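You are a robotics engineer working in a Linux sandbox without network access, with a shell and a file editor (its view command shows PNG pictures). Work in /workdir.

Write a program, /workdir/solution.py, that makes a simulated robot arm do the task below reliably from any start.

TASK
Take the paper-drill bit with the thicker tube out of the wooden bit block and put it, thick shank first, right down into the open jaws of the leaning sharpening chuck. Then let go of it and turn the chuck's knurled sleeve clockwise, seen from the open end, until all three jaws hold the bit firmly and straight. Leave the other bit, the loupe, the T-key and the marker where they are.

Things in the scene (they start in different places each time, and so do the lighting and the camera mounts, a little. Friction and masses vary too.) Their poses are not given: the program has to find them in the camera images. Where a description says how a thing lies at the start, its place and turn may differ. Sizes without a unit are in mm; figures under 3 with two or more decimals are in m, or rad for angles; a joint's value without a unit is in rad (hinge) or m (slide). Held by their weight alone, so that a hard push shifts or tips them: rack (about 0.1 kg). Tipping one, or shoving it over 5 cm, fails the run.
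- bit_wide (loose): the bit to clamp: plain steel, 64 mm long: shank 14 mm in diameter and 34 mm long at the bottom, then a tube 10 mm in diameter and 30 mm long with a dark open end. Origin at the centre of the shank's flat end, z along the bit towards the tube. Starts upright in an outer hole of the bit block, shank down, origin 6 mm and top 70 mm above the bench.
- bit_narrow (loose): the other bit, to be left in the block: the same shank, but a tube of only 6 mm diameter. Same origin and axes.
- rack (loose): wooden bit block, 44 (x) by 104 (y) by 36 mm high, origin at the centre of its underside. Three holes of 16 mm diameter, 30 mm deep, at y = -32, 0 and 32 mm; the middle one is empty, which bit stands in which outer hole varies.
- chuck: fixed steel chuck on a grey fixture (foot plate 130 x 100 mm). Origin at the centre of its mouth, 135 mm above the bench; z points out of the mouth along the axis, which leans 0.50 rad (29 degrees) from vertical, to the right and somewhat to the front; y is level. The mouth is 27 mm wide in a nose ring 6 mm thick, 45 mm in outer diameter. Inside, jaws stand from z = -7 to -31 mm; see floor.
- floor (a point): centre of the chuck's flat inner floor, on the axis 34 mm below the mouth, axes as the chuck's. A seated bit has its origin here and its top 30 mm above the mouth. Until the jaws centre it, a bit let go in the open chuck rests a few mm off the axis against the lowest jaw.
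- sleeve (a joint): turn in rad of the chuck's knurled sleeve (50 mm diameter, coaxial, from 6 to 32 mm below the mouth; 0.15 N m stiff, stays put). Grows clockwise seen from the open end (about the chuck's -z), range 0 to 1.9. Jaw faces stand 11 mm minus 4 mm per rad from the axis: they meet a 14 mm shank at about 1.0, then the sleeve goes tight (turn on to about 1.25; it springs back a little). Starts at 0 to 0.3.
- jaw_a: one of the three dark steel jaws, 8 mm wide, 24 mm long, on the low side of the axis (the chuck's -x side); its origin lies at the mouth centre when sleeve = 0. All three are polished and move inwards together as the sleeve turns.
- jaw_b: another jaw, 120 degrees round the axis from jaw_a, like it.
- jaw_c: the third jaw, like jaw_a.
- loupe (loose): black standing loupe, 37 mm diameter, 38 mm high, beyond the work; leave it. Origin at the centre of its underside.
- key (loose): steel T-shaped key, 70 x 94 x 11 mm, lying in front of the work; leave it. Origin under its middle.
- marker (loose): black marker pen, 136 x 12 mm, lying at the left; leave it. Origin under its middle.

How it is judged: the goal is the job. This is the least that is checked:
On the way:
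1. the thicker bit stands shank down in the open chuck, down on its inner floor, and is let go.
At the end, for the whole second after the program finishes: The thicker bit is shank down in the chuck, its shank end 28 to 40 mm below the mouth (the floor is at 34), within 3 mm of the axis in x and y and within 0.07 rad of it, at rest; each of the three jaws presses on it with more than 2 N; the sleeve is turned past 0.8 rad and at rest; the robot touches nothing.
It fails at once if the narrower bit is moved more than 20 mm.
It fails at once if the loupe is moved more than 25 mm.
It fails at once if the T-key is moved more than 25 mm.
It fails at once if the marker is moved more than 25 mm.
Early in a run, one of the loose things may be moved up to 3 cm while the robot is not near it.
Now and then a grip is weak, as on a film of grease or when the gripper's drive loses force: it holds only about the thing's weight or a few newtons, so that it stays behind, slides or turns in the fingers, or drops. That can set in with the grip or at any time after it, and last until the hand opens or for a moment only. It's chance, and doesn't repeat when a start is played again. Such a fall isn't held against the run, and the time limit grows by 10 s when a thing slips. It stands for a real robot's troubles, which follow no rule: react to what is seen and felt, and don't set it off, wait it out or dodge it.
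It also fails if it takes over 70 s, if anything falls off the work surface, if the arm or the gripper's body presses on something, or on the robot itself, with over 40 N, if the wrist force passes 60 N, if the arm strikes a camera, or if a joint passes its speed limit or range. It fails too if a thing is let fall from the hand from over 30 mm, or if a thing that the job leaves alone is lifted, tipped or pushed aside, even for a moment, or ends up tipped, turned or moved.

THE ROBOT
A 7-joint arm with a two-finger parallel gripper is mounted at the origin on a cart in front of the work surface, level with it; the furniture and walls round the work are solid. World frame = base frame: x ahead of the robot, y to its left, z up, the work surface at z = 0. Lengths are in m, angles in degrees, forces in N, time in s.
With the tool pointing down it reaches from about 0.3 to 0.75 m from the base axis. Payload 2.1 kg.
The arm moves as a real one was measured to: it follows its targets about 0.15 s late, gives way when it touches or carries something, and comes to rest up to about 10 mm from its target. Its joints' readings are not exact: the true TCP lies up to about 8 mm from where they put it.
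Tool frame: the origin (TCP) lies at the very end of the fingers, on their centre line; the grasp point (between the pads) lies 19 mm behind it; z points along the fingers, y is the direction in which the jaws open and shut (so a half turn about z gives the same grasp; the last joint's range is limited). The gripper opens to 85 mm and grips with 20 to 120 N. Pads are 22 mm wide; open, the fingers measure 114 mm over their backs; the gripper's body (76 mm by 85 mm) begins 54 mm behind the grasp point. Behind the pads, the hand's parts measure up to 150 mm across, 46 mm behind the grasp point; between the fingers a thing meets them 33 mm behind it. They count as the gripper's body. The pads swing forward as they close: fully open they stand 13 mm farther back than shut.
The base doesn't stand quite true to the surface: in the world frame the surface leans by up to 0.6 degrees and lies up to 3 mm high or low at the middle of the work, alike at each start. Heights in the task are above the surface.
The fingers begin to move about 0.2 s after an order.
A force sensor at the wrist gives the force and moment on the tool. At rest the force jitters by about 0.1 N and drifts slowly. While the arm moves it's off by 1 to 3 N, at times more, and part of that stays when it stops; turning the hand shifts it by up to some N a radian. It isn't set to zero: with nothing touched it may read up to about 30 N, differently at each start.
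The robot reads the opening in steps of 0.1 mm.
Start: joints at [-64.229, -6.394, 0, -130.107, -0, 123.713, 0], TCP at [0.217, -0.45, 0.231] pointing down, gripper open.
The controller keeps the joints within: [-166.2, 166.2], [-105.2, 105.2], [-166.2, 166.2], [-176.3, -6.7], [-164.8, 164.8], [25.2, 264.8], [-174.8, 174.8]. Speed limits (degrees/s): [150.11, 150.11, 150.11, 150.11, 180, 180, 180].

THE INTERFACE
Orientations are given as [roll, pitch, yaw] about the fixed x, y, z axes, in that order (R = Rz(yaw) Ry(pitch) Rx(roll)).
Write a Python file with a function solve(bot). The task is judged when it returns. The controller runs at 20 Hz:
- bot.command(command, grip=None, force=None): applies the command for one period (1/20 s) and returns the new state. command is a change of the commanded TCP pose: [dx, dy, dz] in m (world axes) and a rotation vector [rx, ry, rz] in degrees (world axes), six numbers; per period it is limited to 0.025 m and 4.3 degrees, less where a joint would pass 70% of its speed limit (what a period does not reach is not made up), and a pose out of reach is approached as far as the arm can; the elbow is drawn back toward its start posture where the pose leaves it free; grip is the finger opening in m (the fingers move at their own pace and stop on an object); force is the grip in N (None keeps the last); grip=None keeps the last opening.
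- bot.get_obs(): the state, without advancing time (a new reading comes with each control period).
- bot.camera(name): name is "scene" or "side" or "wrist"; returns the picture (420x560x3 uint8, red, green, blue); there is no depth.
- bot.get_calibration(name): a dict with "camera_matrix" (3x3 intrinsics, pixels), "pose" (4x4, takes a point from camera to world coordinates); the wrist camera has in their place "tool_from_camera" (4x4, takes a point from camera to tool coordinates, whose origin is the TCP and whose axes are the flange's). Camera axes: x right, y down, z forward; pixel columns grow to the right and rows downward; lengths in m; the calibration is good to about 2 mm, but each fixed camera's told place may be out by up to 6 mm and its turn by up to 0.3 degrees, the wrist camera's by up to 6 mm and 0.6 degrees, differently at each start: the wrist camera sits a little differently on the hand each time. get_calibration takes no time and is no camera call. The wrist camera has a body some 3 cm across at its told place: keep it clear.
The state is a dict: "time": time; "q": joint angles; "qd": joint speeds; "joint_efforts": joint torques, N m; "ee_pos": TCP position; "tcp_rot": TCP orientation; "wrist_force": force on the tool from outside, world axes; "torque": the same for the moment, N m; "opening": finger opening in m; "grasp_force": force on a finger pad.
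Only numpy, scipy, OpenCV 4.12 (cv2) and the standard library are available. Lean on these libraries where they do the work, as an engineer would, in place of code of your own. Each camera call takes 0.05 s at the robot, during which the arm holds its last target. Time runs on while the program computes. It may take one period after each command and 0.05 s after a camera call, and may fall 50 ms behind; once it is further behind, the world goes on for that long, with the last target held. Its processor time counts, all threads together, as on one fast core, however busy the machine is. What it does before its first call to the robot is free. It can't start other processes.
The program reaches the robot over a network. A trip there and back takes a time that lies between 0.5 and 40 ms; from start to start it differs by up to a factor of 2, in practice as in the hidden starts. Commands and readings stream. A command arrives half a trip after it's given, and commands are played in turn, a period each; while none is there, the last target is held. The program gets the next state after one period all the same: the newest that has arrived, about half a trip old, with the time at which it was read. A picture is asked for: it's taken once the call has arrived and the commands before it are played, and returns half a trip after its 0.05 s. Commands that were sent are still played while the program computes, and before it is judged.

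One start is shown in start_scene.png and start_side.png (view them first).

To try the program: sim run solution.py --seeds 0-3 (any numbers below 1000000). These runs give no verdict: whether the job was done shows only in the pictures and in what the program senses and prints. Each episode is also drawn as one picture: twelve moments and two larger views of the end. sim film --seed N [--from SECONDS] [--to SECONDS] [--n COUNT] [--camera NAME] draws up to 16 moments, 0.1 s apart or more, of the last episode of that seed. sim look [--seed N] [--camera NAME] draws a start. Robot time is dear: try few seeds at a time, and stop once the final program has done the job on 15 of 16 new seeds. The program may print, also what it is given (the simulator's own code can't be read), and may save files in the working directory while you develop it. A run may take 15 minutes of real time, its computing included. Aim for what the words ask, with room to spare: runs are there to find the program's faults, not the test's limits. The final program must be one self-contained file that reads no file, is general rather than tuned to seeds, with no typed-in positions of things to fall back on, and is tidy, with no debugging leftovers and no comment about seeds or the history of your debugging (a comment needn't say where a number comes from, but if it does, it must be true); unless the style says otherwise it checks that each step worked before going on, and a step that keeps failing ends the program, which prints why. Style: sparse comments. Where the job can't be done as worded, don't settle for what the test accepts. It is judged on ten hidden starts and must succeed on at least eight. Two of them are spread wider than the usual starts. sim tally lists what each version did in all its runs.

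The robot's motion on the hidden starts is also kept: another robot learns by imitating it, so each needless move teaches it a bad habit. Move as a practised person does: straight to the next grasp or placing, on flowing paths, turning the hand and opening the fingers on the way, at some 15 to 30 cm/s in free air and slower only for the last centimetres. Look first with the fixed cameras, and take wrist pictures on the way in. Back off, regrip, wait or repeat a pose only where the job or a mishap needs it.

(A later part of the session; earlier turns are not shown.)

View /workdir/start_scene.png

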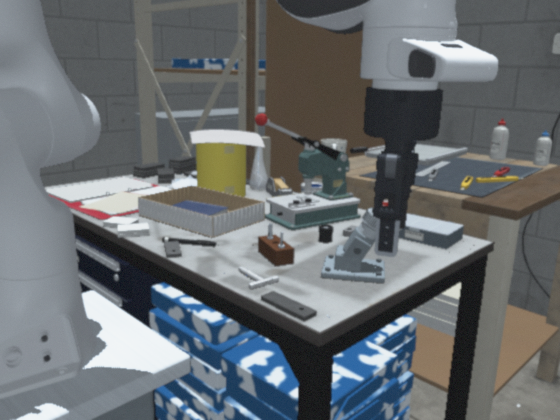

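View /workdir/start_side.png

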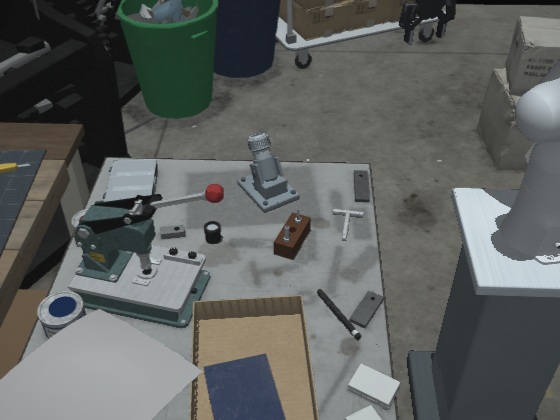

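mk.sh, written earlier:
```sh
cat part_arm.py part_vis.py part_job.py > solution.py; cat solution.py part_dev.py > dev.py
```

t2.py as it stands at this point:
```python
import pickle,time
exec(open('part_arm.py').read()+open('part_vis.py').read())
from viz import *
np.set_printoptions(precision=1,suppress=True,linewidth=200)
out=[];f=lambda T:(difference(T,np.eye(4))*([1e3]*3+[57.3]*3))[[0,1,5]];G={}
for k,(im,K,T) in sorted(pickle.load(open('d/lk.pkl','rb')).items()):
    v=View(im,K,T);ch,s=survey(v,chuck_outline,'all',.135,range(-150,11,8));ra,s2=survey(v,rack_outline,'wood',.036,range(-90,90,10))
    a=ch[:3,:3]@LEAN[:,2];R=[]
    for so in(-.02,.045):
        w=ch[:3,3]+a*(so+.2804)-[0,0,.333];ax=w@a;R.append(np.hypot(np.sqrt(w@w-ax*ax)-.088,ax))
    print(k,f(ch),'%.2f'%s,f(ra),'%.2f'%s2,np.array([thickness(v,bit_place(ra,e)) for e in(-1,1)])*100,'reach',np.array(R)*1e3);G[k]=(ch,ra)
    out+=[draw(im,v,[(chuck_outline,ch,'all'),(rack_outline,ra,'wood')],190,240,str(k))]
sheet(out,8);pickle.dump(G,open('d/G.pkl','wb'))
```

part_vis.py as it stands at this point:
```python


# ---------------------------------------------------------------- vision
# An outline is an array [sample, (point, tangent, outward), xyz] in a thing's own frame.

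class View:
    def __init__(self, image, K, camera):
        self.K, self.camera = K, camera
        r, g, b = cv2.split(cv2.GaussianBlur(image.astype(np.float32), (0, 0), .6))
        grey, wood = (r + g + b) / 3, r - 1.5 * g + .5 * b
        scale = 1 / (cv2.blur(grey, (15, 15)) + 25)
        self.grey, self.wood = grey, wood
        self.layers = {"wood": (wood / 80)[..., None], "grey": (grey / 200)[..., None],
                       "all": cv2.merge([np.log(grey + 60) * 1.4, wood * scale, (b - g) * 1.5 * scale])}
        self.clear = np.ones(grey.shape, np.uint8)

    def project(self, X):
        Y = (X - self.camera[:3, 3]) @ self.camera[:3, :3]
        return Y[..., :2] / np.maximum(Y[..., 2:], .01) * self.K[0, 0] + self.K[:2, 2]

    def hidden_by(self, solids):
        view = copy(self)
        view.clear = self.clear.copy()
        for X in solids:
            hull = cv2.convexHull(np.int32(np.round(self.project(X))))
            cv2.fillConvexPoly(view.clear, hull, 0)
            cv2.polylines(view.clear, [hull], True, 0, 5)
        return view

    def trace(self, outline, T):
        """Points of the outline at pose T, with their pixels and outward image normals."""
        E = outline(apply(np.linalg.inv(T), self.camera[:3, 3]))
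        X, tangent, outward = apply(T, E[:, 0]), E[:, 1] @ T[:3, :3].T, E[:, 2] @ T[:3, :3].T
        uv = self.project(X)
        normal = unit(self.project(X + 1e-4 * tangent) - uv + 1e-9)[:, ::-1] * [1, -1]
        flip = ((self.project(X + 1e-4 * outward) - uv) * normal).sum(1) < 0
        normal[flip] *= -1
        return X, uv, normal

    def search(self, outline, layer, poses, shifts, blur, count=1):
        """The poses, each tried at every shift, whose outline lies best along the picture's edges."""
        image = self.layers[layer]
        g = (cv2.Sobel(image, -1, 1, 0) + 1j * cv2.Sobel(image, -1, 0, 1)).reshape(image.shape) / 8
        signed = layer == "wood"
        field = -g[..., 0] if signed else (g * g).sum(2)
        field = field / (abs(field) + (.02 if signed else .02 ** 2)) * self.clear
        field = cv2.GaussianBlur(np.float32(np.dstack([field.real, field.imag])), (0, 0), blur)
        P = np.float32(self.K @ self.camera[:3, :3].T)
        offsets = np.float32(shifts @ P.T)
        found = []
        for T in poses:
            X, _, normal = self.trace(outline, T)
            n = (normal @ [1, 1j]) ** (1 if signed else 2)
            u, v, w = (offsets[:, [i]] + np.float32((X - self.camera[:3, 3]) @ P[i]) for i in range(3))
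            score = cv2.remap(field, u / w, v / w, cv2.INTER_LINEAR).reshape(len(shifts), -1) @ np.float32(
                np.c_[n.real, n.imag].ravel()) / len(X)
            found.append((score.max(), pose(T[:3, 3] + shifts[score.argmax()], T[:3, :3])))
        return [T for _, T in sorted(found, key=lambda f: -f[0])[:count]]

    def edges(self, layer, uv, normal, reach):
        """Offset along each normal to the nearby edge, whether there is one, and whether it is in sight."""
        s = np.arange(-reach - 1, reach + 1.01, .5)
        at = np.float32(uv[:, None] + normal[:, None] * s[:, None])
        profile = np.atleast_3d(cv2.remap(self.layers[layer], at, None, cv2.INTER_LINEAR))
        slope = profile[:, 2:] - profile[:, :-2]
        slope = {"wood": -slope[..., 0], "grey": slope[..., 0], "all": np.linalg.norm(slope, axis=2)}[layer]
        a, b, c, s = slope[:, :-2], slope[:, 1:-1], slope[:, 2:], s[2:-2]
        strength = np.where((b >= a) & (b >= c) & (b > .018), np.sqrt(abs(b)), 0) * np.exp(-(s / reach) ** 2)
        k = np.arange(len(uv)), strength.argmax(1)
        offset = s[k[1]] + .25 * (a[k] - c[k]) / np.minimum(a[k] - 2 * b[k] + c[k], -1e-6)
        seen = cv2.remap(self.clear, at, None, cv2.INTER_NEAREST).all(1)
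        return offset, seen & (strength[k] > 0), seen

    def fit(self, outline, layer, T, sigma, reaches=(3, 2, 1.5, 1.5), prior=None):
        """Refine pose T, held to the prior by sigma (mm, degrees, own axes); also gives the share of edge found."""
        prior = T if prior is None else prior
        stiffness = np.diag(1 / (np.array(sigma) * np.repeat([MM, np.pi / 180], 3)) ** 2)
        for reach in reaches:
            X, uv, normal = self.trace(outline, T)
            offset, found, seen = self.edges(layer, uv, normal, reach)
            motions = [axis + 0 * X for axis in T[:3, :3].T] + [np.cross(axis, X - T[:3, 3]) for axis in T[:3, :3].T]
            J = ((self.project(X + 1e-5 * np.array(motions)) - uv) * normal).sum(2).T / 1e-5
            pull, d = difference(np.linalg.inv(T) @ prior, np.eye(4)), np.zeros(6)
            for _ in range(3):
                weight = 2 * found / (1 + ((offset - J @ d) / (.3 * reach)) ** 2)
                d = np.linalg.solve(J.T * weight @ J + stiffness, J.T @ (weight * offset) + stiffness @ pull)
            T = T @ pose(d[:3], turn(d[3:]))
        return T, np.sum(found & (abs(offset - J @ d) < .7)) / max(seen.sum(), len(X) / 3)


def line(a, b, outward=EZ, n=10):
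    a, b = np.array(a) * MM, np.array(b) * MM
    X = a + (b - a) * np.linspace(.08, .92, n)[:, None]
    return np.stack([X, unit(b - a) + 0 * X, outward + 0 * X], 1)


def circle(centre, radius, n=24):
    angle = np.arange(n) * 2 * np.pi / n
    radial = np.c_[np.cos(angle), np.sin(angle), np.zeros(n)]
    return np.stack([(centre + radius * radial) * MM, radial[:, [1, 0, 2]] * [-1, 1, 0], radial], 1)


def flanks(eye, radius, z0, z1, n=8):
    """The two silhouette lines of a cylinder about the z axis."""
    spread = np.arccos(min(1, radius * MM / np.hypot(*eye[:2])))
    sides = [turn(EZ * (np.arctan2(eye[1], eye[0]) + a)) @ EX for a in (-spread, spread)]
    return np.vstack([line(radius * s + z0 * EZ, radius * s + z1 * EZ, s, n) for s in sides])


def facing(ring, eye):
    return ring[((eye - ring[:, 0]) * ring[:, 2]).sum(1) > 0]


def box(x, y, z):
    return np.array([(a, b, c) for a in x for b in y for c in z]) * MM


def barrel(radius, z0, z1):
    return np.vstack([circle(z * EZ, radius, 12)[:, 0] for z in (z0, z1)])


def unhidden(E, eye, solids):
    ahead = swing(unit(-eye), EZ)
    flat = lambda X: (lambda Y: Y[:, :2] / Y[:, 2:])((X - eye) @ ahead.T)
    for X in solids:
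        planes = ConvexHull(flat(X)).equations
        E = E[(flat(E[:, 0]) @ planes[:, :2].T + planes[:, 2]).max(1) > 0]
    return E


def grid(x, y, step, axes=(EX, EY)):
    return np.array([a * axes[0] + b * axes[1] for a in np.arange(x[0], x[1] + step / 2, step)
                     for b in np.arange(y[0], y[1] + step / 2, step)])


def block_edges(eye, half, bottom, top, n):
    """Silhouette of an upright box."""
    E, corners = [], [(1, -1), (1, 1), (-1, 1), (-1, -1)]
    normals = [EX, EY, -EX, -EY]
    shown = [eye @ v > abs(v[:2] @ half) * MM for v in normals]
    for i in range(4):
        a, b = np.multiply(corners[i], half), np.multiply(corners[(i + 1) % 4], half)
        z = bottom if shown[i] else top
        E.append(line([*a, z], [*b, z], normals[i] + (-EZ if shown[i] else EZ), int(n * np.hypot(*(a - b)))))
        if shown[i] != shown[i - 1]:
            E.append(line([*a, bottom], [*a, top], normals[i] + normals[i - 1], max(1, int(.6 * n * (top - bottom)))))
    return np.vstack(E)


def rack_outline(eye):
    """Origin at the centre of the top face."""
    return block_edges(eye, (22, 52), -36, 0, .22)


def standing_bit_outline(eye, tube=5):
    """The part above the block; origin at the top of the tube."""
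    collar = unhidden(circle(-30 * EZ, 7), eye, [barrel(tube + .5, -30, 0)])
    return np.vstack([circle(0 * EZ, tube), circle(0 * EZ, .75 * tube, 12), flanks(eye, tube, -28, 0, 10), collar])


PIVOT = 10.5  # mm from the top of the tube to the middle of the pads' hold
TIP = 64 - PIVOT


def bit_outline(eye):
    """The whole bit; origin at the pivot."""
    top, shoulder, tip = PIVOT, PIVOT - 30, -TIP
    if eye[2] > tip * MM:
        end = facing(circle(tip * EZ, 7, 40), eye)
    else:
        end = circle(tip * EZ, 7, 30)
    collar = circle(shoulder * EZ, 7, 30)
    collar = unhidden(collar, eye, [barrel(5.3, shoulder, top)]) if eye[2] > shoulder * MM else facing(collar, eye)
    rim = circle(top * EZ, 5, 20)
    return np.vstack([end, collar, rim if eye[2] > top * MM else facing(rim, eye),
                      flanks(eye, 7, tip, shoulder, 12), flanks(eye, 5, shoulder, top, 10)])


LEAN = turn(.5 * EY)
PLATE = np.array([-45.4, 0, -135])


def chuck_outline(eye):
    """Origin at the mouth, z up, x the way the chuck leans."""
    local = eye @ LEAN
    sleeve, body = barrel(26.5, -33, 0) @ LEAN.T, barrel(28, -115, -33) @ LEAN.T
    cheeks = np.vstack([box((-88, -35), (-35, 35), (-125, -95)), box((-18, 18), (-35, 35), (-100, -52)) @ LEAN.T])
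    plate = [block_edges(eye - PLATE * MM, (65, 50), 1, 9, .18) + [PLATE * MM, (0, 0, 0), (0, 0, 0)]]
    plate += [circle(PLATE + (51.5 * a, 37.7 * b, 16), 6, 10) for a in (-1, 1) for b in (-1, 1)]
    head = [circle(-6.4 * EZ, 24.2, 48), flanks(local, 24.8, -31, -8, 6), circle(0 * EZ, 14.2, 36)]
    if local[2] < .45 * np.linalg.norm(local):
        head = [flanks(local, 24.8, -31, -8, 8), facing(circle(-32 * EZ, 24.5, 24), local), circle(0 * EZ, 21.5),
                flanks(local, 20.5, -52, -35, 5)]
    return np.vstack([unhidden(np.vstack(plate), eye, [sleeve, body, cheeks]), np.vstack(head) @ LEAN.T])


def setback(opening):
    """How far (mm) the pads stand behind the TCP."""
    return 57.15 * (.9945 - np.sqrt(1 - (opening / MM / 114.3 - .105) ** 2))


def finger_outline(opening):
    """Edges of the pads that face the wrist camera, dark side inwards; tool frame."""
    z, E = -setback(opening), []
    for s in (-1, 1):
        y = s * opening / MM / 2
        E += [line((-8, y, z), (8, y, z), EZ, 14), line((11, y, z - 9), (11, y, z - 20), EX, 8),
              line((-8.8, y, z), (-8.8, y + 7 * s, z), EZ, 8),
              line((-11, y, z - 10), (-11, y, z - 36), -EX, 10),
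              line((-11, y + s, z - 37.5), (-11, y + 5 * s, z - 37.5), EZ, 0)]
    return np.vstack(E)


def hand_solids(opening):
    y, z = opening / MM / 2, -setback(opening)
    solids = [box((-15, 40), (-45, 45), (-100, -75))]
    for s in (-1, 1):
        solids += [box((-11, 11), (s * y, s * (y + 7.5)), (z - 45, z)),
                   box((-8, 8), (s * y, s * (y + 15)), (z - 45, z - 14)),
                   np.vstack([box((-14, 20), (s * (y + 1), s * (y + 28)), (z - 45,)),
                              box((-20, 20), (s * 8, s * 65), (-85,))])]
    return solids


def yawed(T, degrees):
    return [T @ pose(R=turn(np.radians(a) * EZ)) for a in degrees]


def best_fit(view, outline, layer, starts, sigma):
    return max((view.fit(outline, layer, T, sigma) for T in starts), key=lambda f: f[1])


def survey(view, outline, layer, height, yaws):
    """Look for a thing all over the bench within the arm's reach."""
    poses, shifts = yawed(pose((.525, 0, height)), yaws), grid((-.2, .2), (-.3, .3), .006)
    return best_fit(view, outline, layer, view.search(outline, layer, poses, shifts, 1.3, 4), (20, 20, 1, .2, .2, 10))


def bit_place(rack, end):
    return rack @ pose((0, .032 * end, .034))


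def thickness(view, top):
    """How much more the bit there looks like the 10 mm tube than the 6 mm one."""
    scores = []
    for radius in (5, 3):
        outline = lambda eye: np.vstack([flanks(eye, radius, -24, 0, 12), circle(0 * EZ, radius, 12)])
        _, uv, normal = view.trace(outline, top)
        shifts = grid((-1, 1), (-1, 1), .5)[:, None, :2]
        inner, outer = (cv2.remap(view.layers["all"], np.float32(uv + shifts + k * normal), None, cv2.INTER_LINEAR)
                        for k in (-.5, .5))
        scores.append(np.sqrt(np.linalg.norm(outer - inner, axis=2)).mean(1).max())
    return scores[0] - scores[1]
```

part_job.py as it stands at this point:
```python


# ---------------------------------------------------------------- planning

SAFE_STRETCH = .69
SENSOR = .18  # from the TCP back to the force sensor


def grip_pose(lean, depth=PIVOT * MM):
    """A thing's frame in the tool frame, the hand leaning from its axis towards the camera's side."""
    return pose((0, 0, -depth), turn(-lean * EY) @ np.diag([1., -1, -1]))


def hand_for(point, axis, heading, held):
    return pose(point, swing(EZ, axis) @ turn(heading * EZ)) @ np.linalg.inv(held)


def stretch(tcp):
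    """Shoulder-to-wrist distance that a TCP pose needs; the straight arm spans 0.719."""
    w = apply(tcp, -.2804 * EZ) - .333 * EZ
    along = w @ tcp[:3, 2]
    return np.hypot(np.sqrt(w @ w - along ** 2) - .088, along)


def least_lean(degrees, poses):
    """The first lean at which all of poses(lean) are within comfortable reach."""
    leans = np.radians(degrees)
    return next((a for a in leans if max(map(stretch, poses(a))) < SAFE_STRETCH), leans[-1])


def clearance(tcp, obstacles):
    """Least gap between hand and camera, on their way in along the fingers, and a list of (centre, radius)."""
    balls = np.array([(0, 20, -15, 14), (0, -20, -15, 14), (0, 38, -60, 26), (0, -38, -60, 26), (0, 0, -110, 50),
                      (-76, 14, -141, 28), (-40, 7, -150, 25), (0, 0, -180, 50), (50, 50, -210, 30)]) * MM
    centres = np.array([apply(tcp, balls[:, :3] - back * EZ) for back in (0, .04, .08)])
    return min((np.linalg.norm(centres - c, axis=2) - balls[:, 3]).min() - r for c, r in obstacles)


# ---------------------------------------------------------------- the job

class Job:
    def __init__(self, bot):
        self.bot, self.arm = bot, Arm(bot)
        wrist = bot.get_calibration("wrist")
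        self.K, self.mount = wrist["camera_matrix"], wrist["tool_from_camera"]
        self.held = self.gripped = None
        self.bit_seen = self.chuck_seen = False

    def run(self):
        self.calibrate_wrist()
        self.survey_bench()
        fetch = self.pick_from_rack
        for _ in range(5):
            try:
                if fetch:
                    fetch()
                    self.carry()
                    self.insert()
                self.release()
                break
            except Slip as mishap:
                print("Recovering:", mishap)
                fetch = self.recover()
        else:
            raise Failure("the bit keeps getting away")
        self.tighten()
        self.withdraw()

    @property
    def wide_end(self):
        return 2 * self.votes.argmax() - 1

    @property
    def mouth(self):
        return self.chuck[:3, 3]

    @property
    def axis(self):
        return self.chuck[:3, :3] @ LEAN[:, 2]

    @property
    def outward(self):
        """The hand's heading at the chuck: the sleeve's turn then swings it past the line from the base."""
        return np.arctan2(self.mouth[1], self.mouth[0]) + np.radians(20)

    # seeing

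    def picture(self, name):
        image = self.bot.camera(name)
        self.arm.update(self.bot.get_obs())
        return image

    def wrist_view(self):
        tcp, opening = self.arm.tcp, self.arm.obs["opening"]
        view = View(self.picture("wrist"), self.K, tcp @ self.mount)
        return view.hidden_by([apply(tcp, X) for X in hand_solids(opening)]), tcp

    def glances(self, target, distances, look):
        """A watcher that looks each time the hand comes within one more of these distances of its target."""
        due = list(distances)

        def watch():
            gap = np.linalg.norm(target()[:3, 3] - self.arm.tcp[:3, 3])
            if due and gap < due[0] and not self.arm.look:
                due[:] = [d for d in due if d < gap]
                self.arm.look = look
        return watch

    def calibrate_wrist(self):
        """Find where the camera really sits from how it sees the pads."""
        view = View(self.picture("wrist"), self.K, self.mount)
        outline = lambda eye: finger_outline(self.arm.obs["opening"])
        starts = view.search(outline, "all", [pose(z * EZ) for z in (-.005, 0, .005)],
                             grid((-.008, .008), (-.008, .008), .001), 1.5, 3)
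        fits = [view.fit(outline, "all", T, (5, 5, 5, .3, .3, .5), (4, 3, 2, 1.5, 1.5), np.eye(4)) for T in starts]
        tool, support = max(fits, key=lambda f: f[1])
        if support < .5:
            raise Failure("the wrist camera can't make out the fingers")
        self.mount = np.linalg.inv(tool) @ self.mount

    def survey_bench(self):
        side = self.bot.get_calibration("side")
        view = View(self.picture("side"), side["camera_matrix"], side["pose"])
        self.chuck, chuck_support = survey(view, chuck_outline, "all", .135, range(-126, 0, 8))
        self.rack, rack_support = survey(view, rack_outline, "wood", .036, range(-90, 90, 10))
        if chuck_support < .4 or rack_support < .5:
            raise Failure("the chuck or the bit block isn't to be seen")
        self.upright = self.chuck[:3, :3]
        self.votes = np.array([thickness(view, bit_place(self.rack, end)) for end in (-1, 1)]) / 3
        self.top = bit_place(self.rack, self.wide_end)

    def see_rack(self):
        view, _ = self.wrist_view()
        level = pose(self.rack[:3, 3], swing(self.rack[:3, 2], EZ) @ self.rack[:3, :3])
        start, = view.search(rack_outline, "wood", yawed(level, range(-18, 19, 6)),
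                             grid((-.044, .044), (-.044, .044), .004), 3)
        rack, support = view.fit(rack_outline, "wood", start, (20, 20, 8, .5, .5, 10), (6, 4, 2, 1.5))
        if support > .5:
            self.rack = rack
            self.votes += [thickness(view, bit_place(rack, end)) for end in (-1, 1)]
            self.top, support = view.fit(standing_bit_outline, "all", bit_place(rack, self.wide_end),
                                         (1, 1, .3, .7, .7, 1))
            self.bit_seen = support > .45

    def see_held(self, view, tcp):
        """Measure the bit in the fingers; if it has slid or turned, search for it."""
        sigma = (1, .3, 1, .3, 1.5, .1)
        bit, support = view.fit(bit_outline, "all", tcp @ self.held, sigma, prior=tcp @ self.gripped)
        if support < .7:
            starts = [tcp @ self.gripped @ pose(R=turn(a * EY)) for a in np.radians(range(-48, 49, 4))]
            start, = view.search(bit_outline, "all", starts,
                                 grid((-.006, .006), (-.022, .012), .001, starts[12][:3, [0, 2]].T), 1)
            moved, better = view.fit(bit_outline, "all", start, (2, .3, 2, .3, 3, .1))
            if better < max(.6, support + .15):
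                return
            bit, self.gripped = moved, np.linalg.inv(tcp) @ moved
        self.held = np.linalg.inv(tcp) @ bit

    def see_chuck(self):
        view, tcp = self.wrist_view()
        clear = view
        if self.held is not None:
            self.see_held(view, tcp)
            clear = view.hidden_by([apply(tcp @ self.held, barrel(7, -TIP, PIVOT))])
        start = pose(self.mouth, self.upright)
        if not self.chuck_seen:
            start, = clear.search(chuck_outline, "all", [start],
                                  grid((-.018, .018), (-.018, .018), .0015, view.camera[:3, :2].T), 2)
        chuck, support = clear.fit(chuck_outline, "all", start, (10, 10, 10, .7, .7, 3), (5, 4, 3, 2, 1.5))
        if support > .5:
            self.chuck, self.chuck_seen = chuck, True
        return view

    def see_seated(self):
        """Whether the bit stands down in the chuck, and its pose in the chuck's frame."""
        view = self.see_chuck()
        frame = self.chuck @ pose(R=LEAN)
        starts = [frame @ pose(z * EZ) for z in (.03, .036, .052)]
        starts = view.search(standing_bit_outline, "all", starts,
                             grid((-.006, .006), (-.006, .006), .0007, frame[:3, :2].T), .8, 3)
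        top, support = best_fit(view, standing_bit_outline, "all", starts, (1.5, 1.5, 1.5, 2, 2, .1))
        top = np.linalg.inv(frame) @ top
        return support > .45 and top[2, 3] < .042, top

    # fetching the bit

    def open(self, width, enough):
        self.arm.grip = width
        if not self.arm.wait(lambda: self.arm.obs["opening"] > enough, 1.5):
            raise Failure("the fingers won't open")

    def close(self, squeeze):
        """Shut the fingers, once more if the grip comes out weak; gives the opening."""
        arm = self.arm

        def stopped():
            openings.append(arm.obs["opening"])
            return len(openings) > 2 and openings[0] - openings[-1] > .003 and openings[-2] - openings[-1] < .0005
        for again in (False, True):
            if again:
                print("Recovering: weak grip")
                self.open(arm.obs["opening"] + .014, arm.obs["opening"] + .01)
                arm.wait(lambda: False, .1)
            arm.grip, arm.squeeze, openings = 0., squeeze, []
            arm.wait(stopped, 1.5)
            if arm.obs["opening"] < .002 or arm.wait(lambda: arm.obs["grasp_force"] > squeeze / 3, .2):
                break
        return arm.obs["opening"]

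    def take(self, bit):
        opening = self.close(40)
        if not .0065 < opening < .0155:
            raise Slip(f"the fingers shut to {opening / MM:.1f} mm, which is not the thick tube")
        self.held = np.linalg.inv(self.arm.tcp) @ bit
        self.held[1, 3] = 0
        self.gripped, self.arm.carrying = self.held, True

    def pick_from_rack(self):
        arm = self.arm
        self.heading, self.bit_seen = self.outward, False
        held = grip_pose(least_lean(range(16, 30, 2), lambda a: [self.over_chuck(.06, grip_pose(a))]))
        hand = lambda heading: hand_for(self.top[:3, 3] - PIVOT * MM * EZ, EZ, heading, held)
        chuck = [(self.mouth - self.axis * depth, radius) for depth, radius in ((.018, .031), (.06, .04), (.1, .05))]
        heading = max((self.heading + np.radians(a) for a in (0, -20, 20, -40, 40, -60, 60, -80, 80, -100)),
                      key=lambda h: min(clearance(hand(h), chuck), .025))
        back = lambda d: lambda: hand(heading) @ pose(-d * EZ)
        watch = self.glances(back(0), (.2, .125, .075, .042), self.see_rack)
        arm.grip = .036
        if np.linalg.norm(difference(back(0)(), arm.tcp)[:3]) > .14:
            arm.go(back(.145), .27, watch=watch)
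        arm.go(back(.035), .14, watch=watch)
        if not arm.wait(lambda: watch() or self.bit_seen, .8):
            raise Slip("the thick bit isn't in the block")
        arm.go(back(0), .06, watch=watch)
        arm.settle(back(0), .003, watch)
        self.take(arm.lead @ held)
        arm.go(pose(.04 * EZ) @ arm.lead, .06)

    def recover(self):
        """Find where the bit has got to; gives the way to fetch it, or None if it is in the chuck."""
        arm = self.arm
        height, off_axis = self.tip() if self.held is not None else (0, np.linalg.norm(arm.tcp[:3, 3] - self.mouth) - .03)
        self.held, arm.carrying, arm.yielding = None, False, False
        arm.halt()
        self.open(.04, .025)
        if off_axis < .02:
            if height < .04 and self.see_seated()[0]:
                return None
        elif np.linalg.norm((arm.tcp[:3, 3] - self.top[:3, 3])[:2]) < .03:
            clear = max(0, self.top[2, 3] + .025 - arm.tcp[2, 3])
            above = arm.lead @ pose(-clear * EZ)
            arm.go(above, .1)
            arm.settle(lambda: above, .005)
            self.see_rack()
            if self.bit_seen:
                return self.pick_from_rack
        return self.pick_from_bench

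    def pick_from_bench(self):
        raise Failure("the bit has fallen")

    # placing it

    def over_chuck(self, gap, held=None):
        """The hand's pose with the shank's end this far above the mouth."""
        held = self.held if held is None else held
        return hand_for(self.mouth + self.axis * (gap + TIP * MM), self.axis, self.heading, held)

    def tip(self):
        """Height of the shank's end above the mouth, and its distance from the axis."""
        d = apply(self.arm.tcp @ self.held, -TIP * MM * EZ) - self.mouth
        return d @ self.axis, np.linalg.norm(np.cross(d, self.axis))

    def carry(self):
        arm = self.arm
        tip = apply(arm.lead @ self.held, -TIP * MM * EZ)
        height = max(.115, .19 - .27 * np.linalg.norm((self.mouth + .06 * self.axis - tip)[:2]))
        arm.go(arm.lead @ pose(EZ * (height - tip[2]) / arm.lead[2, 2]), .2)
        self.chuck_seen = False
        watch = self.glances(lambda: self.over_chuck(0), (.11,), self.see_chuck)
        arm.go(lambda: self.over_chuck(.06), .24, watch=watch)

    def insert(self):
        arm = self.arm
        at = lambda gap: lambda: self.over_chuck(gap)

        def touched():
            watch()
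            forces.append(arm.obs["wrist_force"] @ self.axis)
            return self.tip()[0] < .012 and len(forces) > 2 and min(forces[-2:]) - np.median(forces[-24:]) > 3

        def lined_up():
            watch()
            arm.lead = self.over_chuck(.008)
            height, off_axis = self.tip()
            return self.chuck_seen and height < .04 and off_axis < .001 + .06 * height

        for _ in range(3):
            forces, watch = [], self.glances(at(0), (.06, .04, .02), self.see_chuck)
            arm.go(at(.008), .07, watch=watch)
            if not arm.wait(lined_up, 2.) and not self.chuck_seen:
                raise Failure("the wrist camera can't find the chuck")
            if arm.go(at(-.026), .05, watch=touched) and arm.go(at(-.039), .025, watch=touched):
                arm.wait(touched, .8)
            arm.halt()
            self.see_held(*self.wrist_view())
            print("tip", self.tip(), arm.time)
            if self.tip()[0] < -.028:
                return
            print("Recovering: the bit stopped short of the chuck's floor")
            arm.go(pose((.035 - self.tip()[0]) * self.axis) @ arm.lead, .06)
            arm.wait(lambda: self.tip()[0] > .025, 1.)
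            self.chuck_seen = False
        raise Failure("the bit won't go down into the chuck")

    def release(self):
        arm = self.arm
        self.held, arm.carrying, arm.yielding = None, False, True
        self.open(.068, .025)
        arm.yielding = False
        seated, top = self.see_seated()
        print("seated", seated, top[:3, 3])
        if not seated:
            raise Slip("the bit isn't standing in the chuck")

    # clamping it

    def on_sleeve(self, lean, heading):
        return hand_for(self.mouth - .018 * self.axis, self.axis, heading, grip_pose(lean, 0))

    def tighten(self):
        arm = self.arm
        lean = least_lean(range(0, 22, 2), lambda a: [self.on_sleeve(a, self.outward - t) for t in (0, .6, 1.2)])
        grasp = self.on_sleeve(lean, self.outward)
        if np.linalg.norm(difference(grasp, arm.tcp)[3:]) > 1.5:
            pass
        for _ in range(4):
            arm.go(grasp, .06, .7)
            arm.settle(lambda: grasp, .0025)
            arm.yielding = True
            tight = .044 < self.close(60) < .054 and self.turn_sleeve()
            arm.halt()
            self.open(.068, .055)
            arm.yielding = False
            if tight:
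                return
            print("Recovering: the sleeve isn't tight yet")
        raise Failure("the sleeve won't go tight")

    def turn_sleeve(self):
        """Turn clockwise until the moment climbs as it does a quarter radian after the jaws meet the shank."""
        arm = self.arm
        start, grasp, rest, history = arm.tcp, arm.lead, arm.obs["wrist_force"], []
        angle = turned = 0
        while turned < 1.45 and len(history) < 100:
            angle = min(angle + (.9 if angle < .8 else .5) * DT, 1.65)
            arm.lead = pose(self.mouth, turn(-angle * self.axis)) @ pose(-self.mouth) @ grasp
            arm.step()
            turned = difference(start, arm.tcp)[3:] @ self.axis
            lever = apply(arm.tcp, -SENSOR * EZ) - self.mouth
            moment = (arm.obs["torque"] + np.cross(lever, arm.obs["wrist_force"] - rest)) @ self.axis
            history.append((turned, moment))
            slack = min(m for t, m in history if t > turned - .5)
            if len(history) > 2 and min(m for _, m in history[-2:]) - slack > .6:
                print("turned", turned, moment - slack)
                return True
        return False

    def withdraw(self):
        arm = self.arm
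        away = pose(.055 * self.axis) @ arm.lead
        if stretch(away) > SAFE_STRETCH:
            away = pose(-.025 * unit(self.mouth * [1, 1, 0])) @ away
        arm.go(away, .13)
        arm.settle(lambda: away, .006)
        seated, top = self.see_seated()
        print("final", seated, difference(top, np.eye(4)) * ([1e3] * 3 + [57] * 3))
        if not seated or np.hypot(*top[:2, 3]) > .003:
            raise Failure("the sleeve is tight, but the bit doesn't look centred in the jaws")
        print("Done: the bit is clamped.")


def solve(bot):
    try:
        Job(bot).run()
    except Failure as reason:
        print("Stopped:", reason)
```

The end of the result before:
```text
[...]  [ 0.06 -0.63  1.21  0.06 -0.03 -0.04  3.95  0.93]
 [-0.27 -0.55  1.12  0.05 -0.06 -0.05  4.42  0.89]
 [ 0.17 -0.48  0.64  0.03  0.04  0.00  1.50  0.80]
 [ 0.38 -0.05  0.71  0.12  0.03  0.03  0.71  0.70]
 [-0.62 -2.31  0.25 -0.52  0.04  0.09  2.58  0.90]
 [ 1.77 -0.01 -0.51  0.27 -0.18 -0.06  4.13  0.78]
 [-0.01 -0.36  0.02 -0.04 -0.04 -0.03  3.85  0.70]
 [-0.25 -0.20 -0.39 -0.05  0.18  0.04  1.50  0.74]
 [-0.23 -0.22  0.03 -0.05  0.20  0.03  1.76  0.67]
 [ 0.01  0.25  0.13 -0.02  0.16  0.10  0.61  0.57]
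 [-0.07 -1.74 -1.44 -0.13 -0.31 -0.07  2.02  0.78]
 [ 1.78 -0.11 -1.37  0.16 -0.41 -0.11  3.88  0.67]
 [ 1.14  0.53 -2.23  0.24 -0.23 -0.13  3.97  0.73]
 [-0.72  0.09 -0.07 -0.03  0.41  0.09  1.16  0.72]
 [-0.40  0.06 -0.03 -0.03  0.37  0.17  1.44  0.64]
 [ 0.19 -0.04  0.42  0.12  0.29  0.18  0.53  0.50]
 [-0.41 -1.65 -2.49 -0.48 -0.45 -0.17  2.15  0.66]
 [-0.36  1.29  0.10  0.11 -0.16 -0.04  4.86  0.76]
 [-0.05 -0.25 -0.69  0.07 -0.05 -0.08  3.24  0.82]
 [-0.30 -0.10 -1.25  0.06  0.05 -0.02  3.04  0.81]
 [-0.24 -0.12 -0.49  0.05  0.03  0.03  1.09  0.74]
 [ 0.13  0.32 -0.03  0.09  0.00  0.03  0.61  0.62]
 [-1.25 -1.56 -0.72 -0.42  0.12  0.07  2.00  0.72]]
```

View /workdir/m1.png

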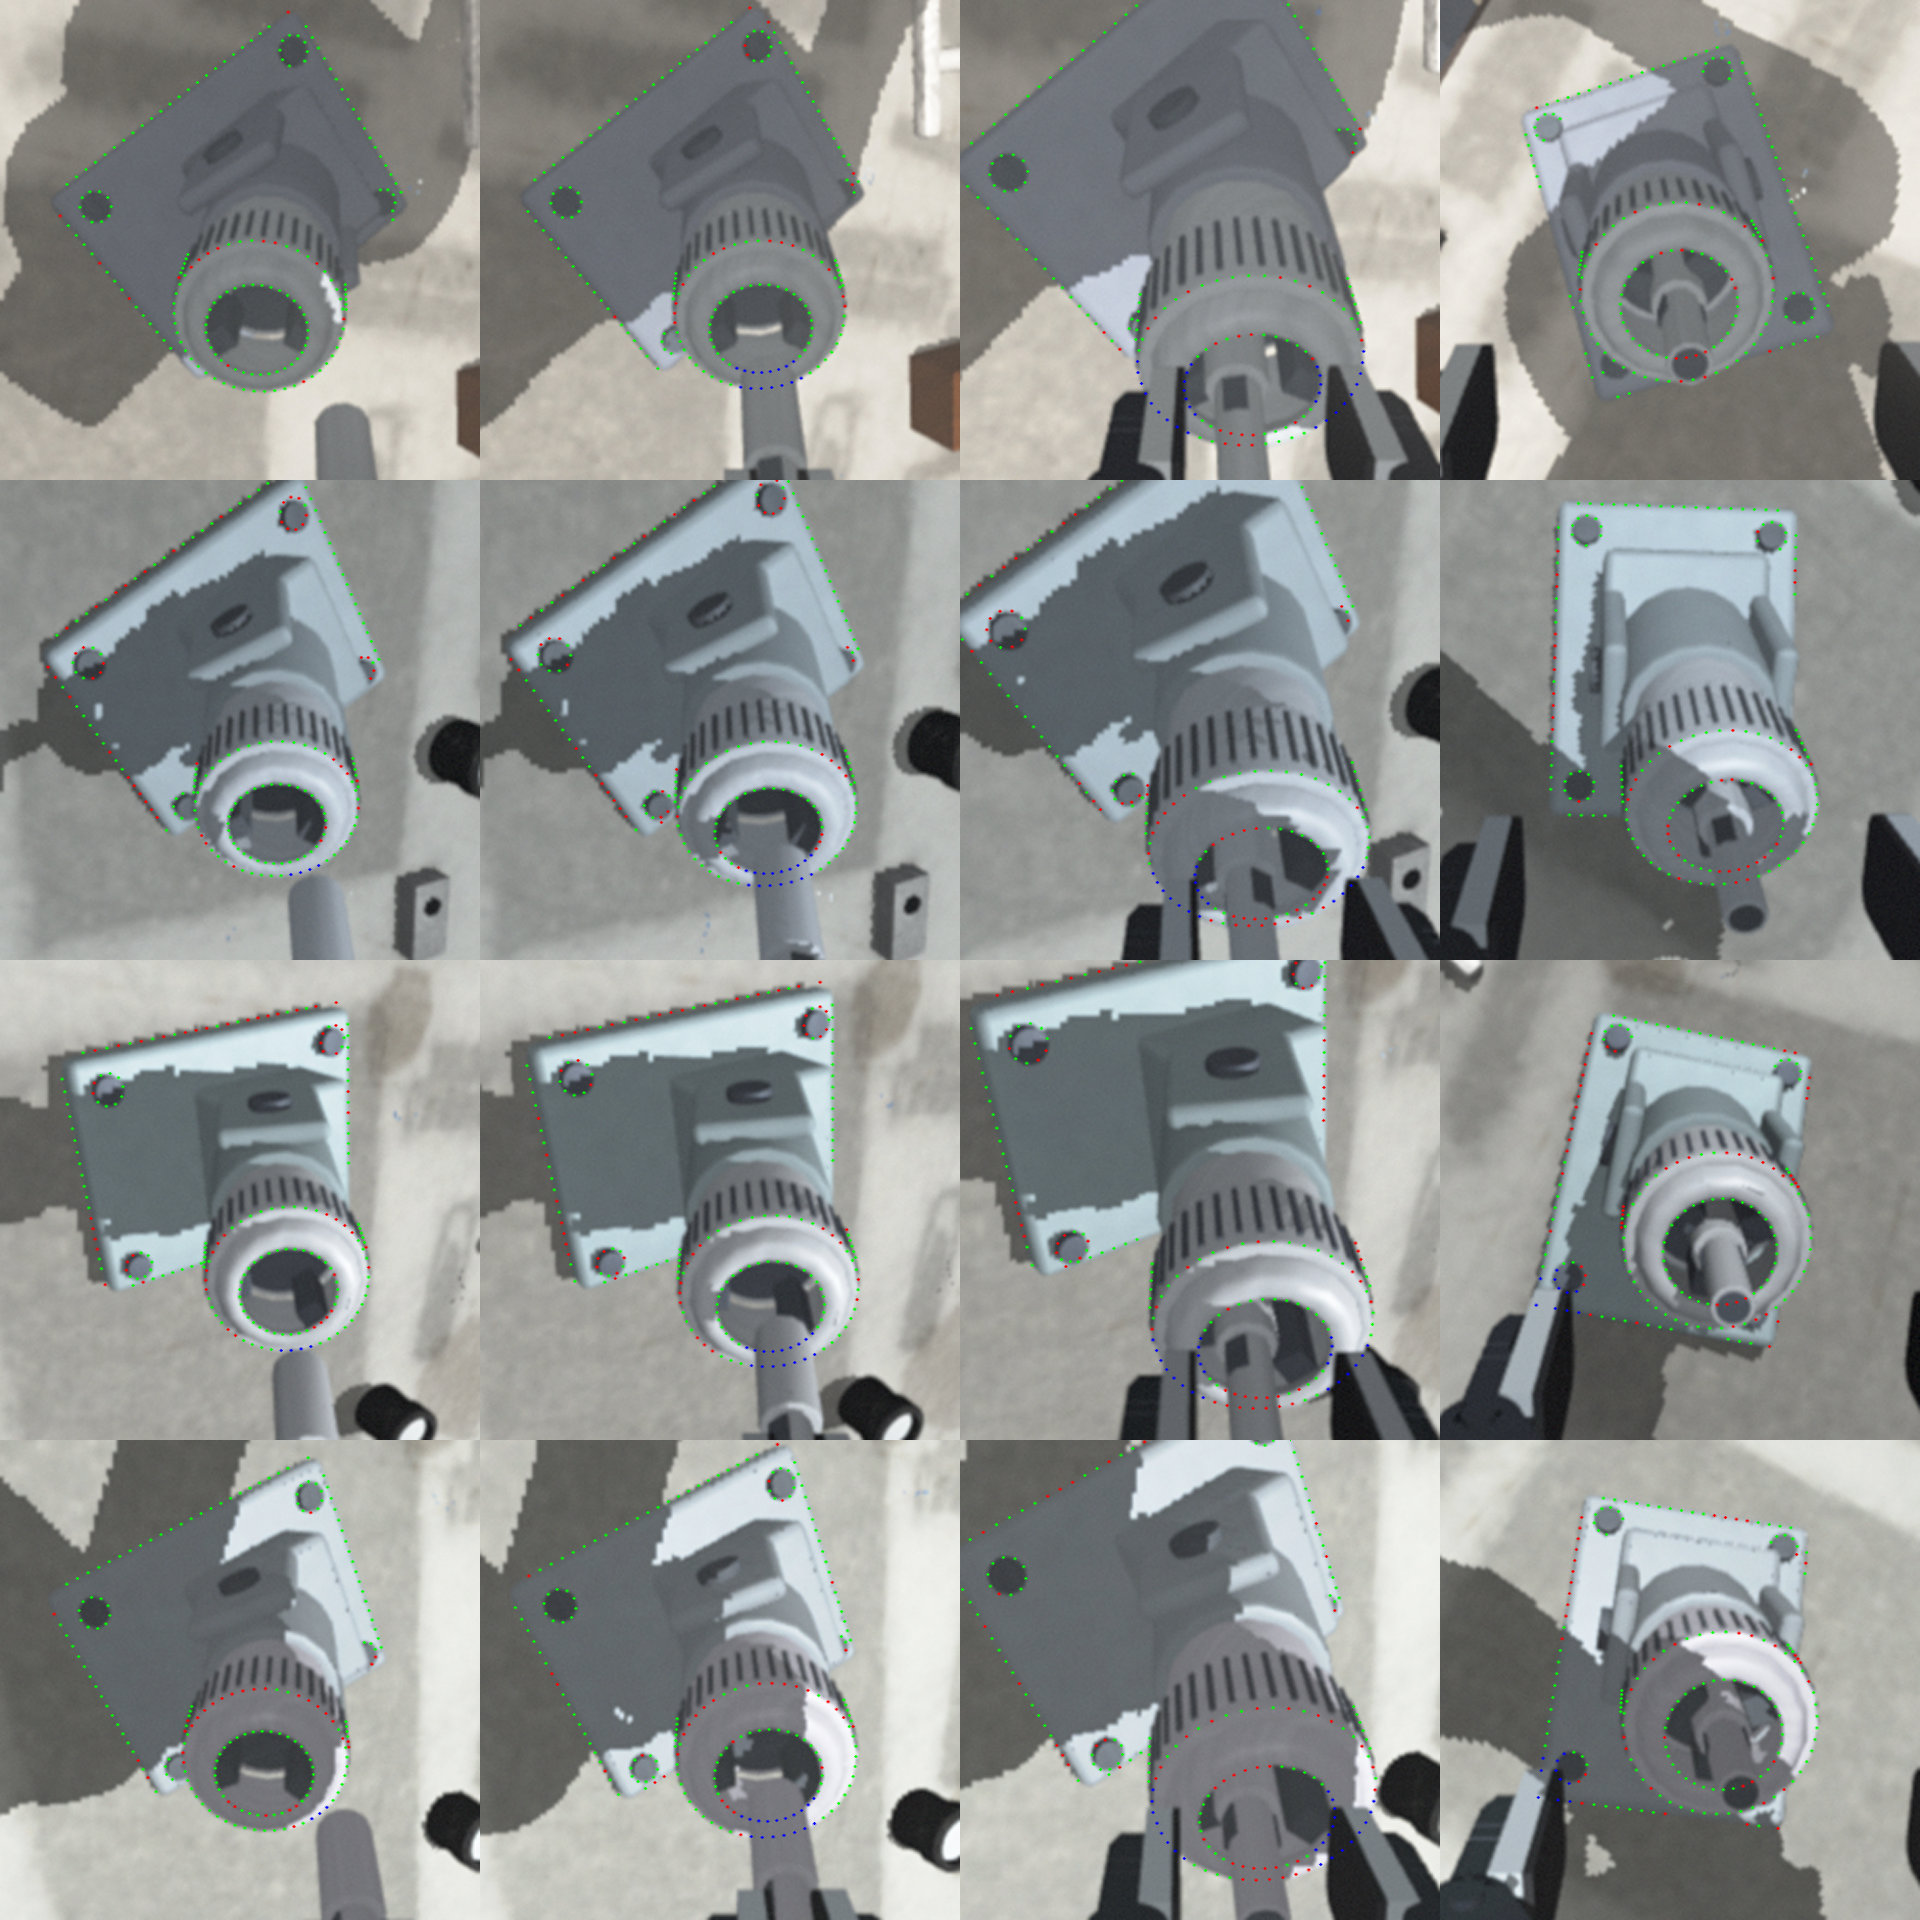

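```bash
cd /workdir; python3 - <<'E'
def sub(s,a,b):
    assert s.count(a)==1,(a,s.count(a));return s.replace(a,b)
def span(s,a,b,new):
    i=s.index(a);j=s.index(b,i);return s[:i]+new+s[j:]
s=open('part_vis.py').read()
s=span(s,"        image = self.layers[layer]\n","        return [T for _, T in sorted",'''        traces = [self.trace(outline, T) for T in poses]
        extremes = box(*zip(shifts.min(0), shifts.max(0))) / MM
        covered = self.project(np.vstack([X for X, _, _ in traces])[:, None] + extremes).reshape(-1, 2)
        low = np.clip(covered.min(0) - 10, 0, np.array(self.clear.shape[::-1]) - 20).astype(int)
        high = np.maximum(covered.max(0) + 10, low + 20).astype(int)
        window = np.s_[low[1]:high[1], low[0]:high[0]]
        image = self.layers[layer][window]
        g = (cv2.Sobel(image, -1, 1, 0) + 1j * cv2.Sobel(image, -1, 0, 1)).reshape(image.shape) / 8
        signed = layer == "wood"
        field = -g[..., 0] if signed else (g * g).sum(2)
        field = field / (abs(field) + (.02 if signed else .02 ** 2)) * self.clear[window]
        field = cv2.GaussianBlur(np.float32(np.dstack([field.real, field.imag])), (0, 0), blur)
        P = (self.K - np.outer([*low, 0], EZ)) @ self.camera[:3, :3].T
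        offsets, found = np.float32(shifts @ P.T), []
        for T, (X, _, normal) in zip(poses, traces):
            n = (normal @ [1, 1j]) ** (1 if signed else 2)
            u, v, w = (offsets[:, [i]] + np.float32((X - self.camera[:3, 3]) @ P[i]) for i in range(3))
            samples = cv2.remap(field, u / w, v / w, cv2.INTER_LINEAR).reshape(len(shifts), -1)
            score = samples @ np.float32(np.c_[n.real, n.imag].ravel()) / len(X)
            found.append((score.max(), pose(T[:3, 3] + shifts[score.argmax()], T[:3, :3])))
''')
s=sub(s,'''        self.grey, self.wood = grey, wood
        self.layers = {"wood": (wood / 80)[..., None], "grey": (grey / 200)[..., None],
''','''        self.layers = {"wood": (wood / 80)[..., None],
''')
s=sub(s,'''{"wood": -slope[..., 0], "grey": slope[..., 0], "all": np.linalg.norm(slope, axis=2)}[layer]''','''-slope[..., 0] if layer == "wood" else np.linalg.norm(slope, axis=2)''')
s=sub(s,"-45.4, 0, -135","-46.6, 0, -135")
s=sub(s,"(65, 50), 1, 9, .18","(65, 50), .6, 10, .18")
s=sub(s,"(51.5 * a, 37.7 * b, 16), 6, 10","(52.3 * a, 38.2 * b, 16.4), 6.1, 10")
s=span(s,"    head = [circle(-6.4","    return np.vstack([unhidden(np.vstack(plate)",'''    rim = circle(-6.2 * EZ, 24.7, 48)
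    if local[2] > .4 * np.linalg.norm(local):
        head = [rim, flanks(local, 25.6, -30, -10, 6), circle(0 * EZ, 14.55, 36)]
    else:
        head = [facing(rim, local), flanks(local, 25.6, -30, -9, 10), facing(circle(-32 * EZ, 24.7, 32), local),
                flanks(local, 21, -50, -36, 6), facing(circle(-.5 * EZ, 22, 24), local)]
''')
s=sub(s,".75 * tube",".8 * tube")
s=sub(s,'''              line((-11, y, z - 10), (-11, y, z - 36), -EX, 10),
              line((-11, y + s, z - 37.5), (-11, y + 5 * s, z - 37.5), EZ, 0)]''','''              line((-11, y, z - 22), (-11, y, z - 36), -EX, 6)]''')
open('part_vis.py','w').write(s)

s=open('part_job.py').read()
s=span(s,"        fetch = self.pick_from_rack\n","        self.tighten()",'''        fetch = self.pick_from_rack
        for _ in range(5):
            try:
                fetch()
                self.carry()
                self.insert()
                self.release()
                break
            except Slip as mishap:
                print("Recovering:", mishap)
                fetch = self.recover()
                if fetch is None:
                    break
        else:
            raise Failure("the bit keeps getting away")
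''')
s=span(s,"    def wrist_view(self):","    def glances",'''    def wrist_view(self):
        """A wrist picture, the same with the hand masked out, and the hand's pose."""
        tcp, opening = self.arm.tcp, self.arm.obs["opening"]
        view = View(self.picture("wrist"), self.K, tcp @ self.mount)
        return view, view.hidden_by([apply(tcp, X) for X in hand_solids(opening)]), tcp

''')
s=sub(s,"view, _ = self.wrist_view()","_, view, _ = self.wrist_view()")
s=sub(s,"        if support < .7:\n","        if support < .62:\n")
s=span(s,"    def see_chuck(self):","    # fetching the bit",'''    def see_chuck(self):
        whole, view, tcp = self.wrist_view()
        if self.held is not None:
            self.see_held(whole, tcp)
            view = view.hidden_by([apply(tcp @ self.held, barrel(7, -TIP, PIVOT))])
        start = pose(self.mouth, self.upright)
        if not self.chuck_seen:
            start, = view.search(chuck_outline, "all", [start],
                                 grid((-.018, .018), (-.018, .018), .0015, view.camera[:3, :2].T), 2)
        chuck, support = view.fit(chuck_outline, "all", start, (10, 10, 10, .7, .7, 3), (5, 4, 3, 2, 1.5))
        self.chuck_seen = support > .42
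        if self.chuck_seen:
            self.chuck = chuck
        return view

    def see_seated(self):
        """Where in the chuck's frame the top of the bit is, if the bit stands in the chuck."""
        view = self.see_chuck()
        frame = self.chuck @ pose(R=LEAN)
        starts = view.search(standing_bit_outline, "all", [frame @ pose(z * EZ) for z in (.029, .031)],
                             grid((-.006, .006), (-.006, .006), .0007, frame[:3, :2].T), .8, 2)
        top, support = best_fit(view, standing_bit_outline, "all", starts, (1.5, 1.5, 1, 2, 2, .1))
        return apply(np.linalg.inv(frame), top[:3, 3]) if support > .48 else None

    def see_fallen(self, around, spread, yaws):
        _, view, _ = self.wrist_view()
        lying = [T @ pose(R=turn(np.pi / 2 * EY)) for T in yawed(pose(around), yaws)]
        starts = view.search(lambda eye: bit_outline(eye)[::2], "all", lying,
                             grid((-spread, spread), (-spread, spread), .002 + spread / 120), 1.6, 6)
        bit, support = best_fit(view, bit_outline, "all", starts, (5, 10, 10, 8, 3, .1))
        self.bit_seen = support > .6
        if self.bit_seen:
            self.fallen = bit

''')
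s=sub(s,'''        chuck = [(self.mouth - self.axis * depth, radius) for depth, radius in ((.018, .031), (.06, .04), (.1, .05))]
''','')
s=sub(s,"min(clearance(hand(h), chuck), .025)","min(self.room(hand(h)), .025)")
s=sub(s,"    def pick_from_rack(self):",'''    def room(self, hand):
        return clearance(hand, [(self.mouth - self.axis * d, r) for d, r in ((.018, .031), (.06, .04), (.1, .05))])

    def pick_from_rack(self):''')
s=span(s,"    def recover(self):","    # placing it",'''    def recover(self):
        """Find where the bit has got to; gives the way to fetch it, or None if it has dropped into the chuck."""
        arm = self.arm
        over_mouth = self.held is not None and self.tip()[0] < .03 and self.tip()[1] < .01
        self.held, arm.carrying = None, False
        arm.halt()
        self.open(.068 if over_mouth else .036, .02)
        if over_mouth:
            self.face_chuck()
            if self.see_seated() is not None:
                return None
        elif np.linalg.norm((arm.tcp[:3, 3] - self.top[:3, 3])[:2]) < .04:
            above = arm.lead @ pose(-max(0, self.top[2, 3] + .025 - arm.tcp[2, 3]) * EZ)
            arm.go(above, .1)
            arm.settle(lambda: above, .005)
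            self.bit_seen = False
            self.see_rack()
            if self.bit_seen:
                return self.pick_from_rack
        return self.pick_from_bench

    def find_fallen(self):
        """Look down from above where the bit was lost, then from nearer the base and from further out."""
        arm = self.arm
        lost, level = arm.tcp[:3, 3], self.rack[2, 3] - .029
        arm.grip = .085
        arm.go(arm.lead @ pose(-max(0, .2 - lost[2]) * EZ), .2)
        for dx, dy in ((0, -.02), (-.13, -.08), (.11, -.08)):
            x, y = np.clip(lost[0] + dx, .38, .66), min(lost[1] + dy, .08)
            overhead = hand_for((x, y, .24), EZ, np.arctan2(y, x), grip_pose(0, 0))
            arm.go(overhead, .25)
            arm.settle(lambda: overhead, .006)
            self.see_fallen((x, y, level), .22, range(0, 360, 10))
            if self.bit_seen:
                return overhead
        raise Failure("the bit has fallen and isn't to be seen")

    def pick_from_bench(self):
        """Take the lying bit across its tube; it then goes into the chuck with the hand at its side."""
        arm = self.arm
        overhead = self.find_fallen()
        facing_out = np.arctan2(overhead[1, 0], overhead[0, 0])

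        def hand(lean):
            along = np.arctan2(self.fallen[1, 2], self.fallen[0, 2])
            twist = np.clip((along - facing_out + np.pi) % (2 * np.pi) - np.pi, -2.75, 2.75)
            frame = pose(self.fallen[:3, 3], turn((facing_out + twist) * EZ) @ turn(np.pi / 2 * EY))
            return frame @ np.linalg.inv(grip_pose(lean, .003))

        def look():
            along = np.degrees(np.arctan2(self.fallen[1, 2], self.fallen[0, 2]))
            self.see_fallen(self.fallen[:3, 3], .025, along + np.arange(-16, 17, 8))

        def touched():
            watch()
            forces.append(arm.obs["wrist_force"][2])
            return len(forces) > 2 and min(forces[-2:]) - np.median(forces[-24:]) > 3

        lean = max(np.radians((72, 64, 84)), key=lambda a: min(self.room(hand(a)), .015))
        if self.room(hand(lean)) < -.008:
            raise Failure("the bit has fallen too close to the chuck to be picked up")
        back = lambda d: lambda: hand(lean) @ pose(-d * EZ)
        forces, watch = [], self.glances(back(0), (.13, .08, .045), look)
        arm.grip = .028
        arm.go(back(.2), .25, 1.2)
        arm.go(back(.06), .14, watch=watch)
        arm.settle(back(.06), .025, watch)
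        if not self.bit_seen:
            raise Slip("the bit isn't where it seemed to lie")
        if arm.go(back(.008), .06, watch=touched) and arm.go(back(-.005), .025, watch=touched):
            arm.wait(touched, .5)
        arm.halt()
        if arm.tcp[2, 3] > hand(lean)[2, 3] + .008:
            raise Failure("the fingers can't get down beside the fallen bit")
        arm.lead = pose(.0008 * EZ) @ arm.lead
        self.take(pose(self.fallen[:3, 3], arm.tcp[:3, :3] @ grip_pose(lean)[:3, :3]))
        self.heading = np.arctan2(self.chuck[1, 0], self.chuck[0, 0]) + np.radians(25)
        arm.go(back(.03), .08)
        arm.go(back(.2), .2)
        if np.linalg.norm(difference(overhead, arm.lead)[3:]) > 1.5:
            arm.go(overhead, .2, 1.2)

''')
s=sub(s,"(height - tip[2]) / arm.lead[2, 2]","max(0, height - tip[2]) / arm.lead[2, 2]")
s=sub(s,"arm.wait(touched, .8)","arm.wait(touched, .5)")
s=sub(s,"            self.see_held(*self.wrist_view())\n","")
s=span(s,"    def release(self):","    # clamping it",'''    def release(self):
        arm = self.arm
        sideways = -arm.tcp[:3, 2] @ self.axis < .7
        self.held, arm.carrying, arm.yielding = None, False, True
        self.open(.068, .05 if sideways else .014)
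        arm.yielding = False
        if sideways:
            self.face_chuck()
            if self.see_seated() is None:
                raise Slip("the bit isn't standing in the chuck")

    def face_chuck(self):
        above = hand_for(self.mouth + .025 * self.axis, self.axis, self.outward, grip_pose(np.radians(20), 0))
        self.arm.go(above, .1)
        self.arm.settle(lambda: above, .004)
        self.chuck_seen = False

''')
s=sub(s,'''        if np.linalg.norm(difference(grasp, arm.tcp)[3:]) > 1.5:
            pass
''','')
s=span(s,"        seated, top = self.see_seated()\n        print(\"final\"","            raise Failure(\"the sleeve is tight",'''        top = self.see_seated()
        print("final", top)
        if top is None or np.hypot(*top[:2]) > .003:
''')
open('part_job.py','w').write(s)
E
sh mk.sh; sim run dev.py --seeds 4-9
```

```text
seed 4: ran (16.76 s, 0.97 s of it while the program computed)
  peaks (forces smoothed over 0.04 s; joint_speed as a share of its limit): {'wrist_N': 10.9, 'joint_speed': 0.36}
  printed:
    tip (np.float64(-0.03499895573767399), np.float64(0.0007695962653695757)) 10.3
    turned 1.2445140107065955 0.6676985379991162
    final [0.00051319 0.00050923 0.02902219]
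    Done: the bit is clamped.
    log 806819 pick_from_rack@0.2 close@5.0 carry@6.2 insert@7.8 release@10.3 tighten@10.6 close@11.5 turn_sleeve@11.9 withdraw@14.5
seed 5: ran (16.97 s, 0.88 s of it while the program computed)
  peaks (forces smoothed over 0.04 s; joint_speed as a share of its limit): {'wrist_N': 7.74, 'joint_speed': 0.4}
  printed:
    tip (np.float64(-0.03418877402960778), np.float64(0.003222277202323187)) 10.6167
    turned 1.2152175139009957 0.7044233681505555
    final [-0.00010189  0.00017248  0.03079873]
    Done: the bit is clamped.
    log 081488 pick_from_rack@0.2 close@5.2 carry@6.4 insert@8.4 release@10.6 tighten@10.9 close@11.8 turn_sleeve@12.2 withdraw@14.7
seed 6: ran (16.87 s, 0.94 s of it while the program computed)
  peaks (forces smoothed over 0.04 s; joint_speed as a share of its limit): {'wrist_N': 9.68, 'joint_speed': 0.5}
  printed:
    tip (np.float64(-0.03342072921250436), np.float64(0.002132832218465479)) 10.6583
    turned 1.19951366687758 0.6647572242579044
    final [0.00036717 0.00018279 0.03044517]
    Done: the bit is clamped.
    log 656712 pick_from_rack@0.2 close@4.9 carry@6.1 insert@7.9 release@10.7 tighten@10.9 close@11.8 turn_sleeve@12.2 withdraw@14.6
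seed 7: ran (16.44 s, 0.81 s of it while the program computed)
  peaks (forces smoothed over 0.04 s; joint_speed as a share of its limit): {'wrist_N': 10.22, 'joint_speed': 0.33}
  printed:
    tip (np.float64(-0.03519925380476756), np.float64(0.0013657492337452743)) 10.5417
    turned 0.9924879683281183 0.6934434583688664
    final [ 0.00156896 -0.00012425  0.02930824]
    Done: the bit is clamped.
    log 889388 pick_from_rack@0.1 close@5.1 carry@6.3 insert@8.1 release@10.5 tighten@10.8 close@11.7 turn_sleeve@12.1 withdraw@14.1
seed 8: ran (16.32 s, 0.75 s of it while the program computed)
  peaks (forces smoothed over 0.04 s; joint_speed as a share of its limit): {'wrist_N': 10.51, 'joint_speed': 0.55}
  printed:
    tip (np.float64(-0.03390916509190467), np.float64(0.0017051853887091082)) 10.1333
    turned 1.1590889425315742 0.6967134037794278
    final [ 0.00165613 -0.00189266  0.03117056]
    Done: the bit is clamped.
    log 111579 pick_from_rack@0.1 close@4.6 carry@5.7 insert@7.5 release@10.1 tighten@10.4 close@11.3 turn_sleeve@11.7 withdraw@14.0
seed 9: ran (15.9 s, 0.47 s of it while the program computed)
  peaks (forces smoothed over 0.04 s; joint_speed as a share of its limit): {'wrist_N': 7.79, 'joint_speed': 0.53}
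  printed:
    tip (np.float64(-0.03362953203202294), np.float64(0.002257096782180078)) 9.5
    turned 1.2708678226047037 0.6556661143379253
    final [ 3.39697357e-05 -6.86059118e-05  3.08550188e-02]
    Done: the bit is clamped.
    log 098301 pick_from_rack@0.1 close@4.2 carry@5.4 insert@7.1 release@9.5 tighten@9.8 close@10.6 turn_sleeve@11.0 withdraw@13.6
seed 4 drawn, picture: /workdir/pics/film_13_4.png
seed 5 drawn, picture: /workdir/pics/film_13_5.png
seed 6 drawn, picture: /workdir/pics/film_13_6.png
seed 7 drawn, picture: /workdir/pics/film_13_7.png
seed 8 drawn, picture: /workdir/pics/film_13_8.png
seed 9 drawn, picture: /workdir/pics/film_13_9.png
6 run
```

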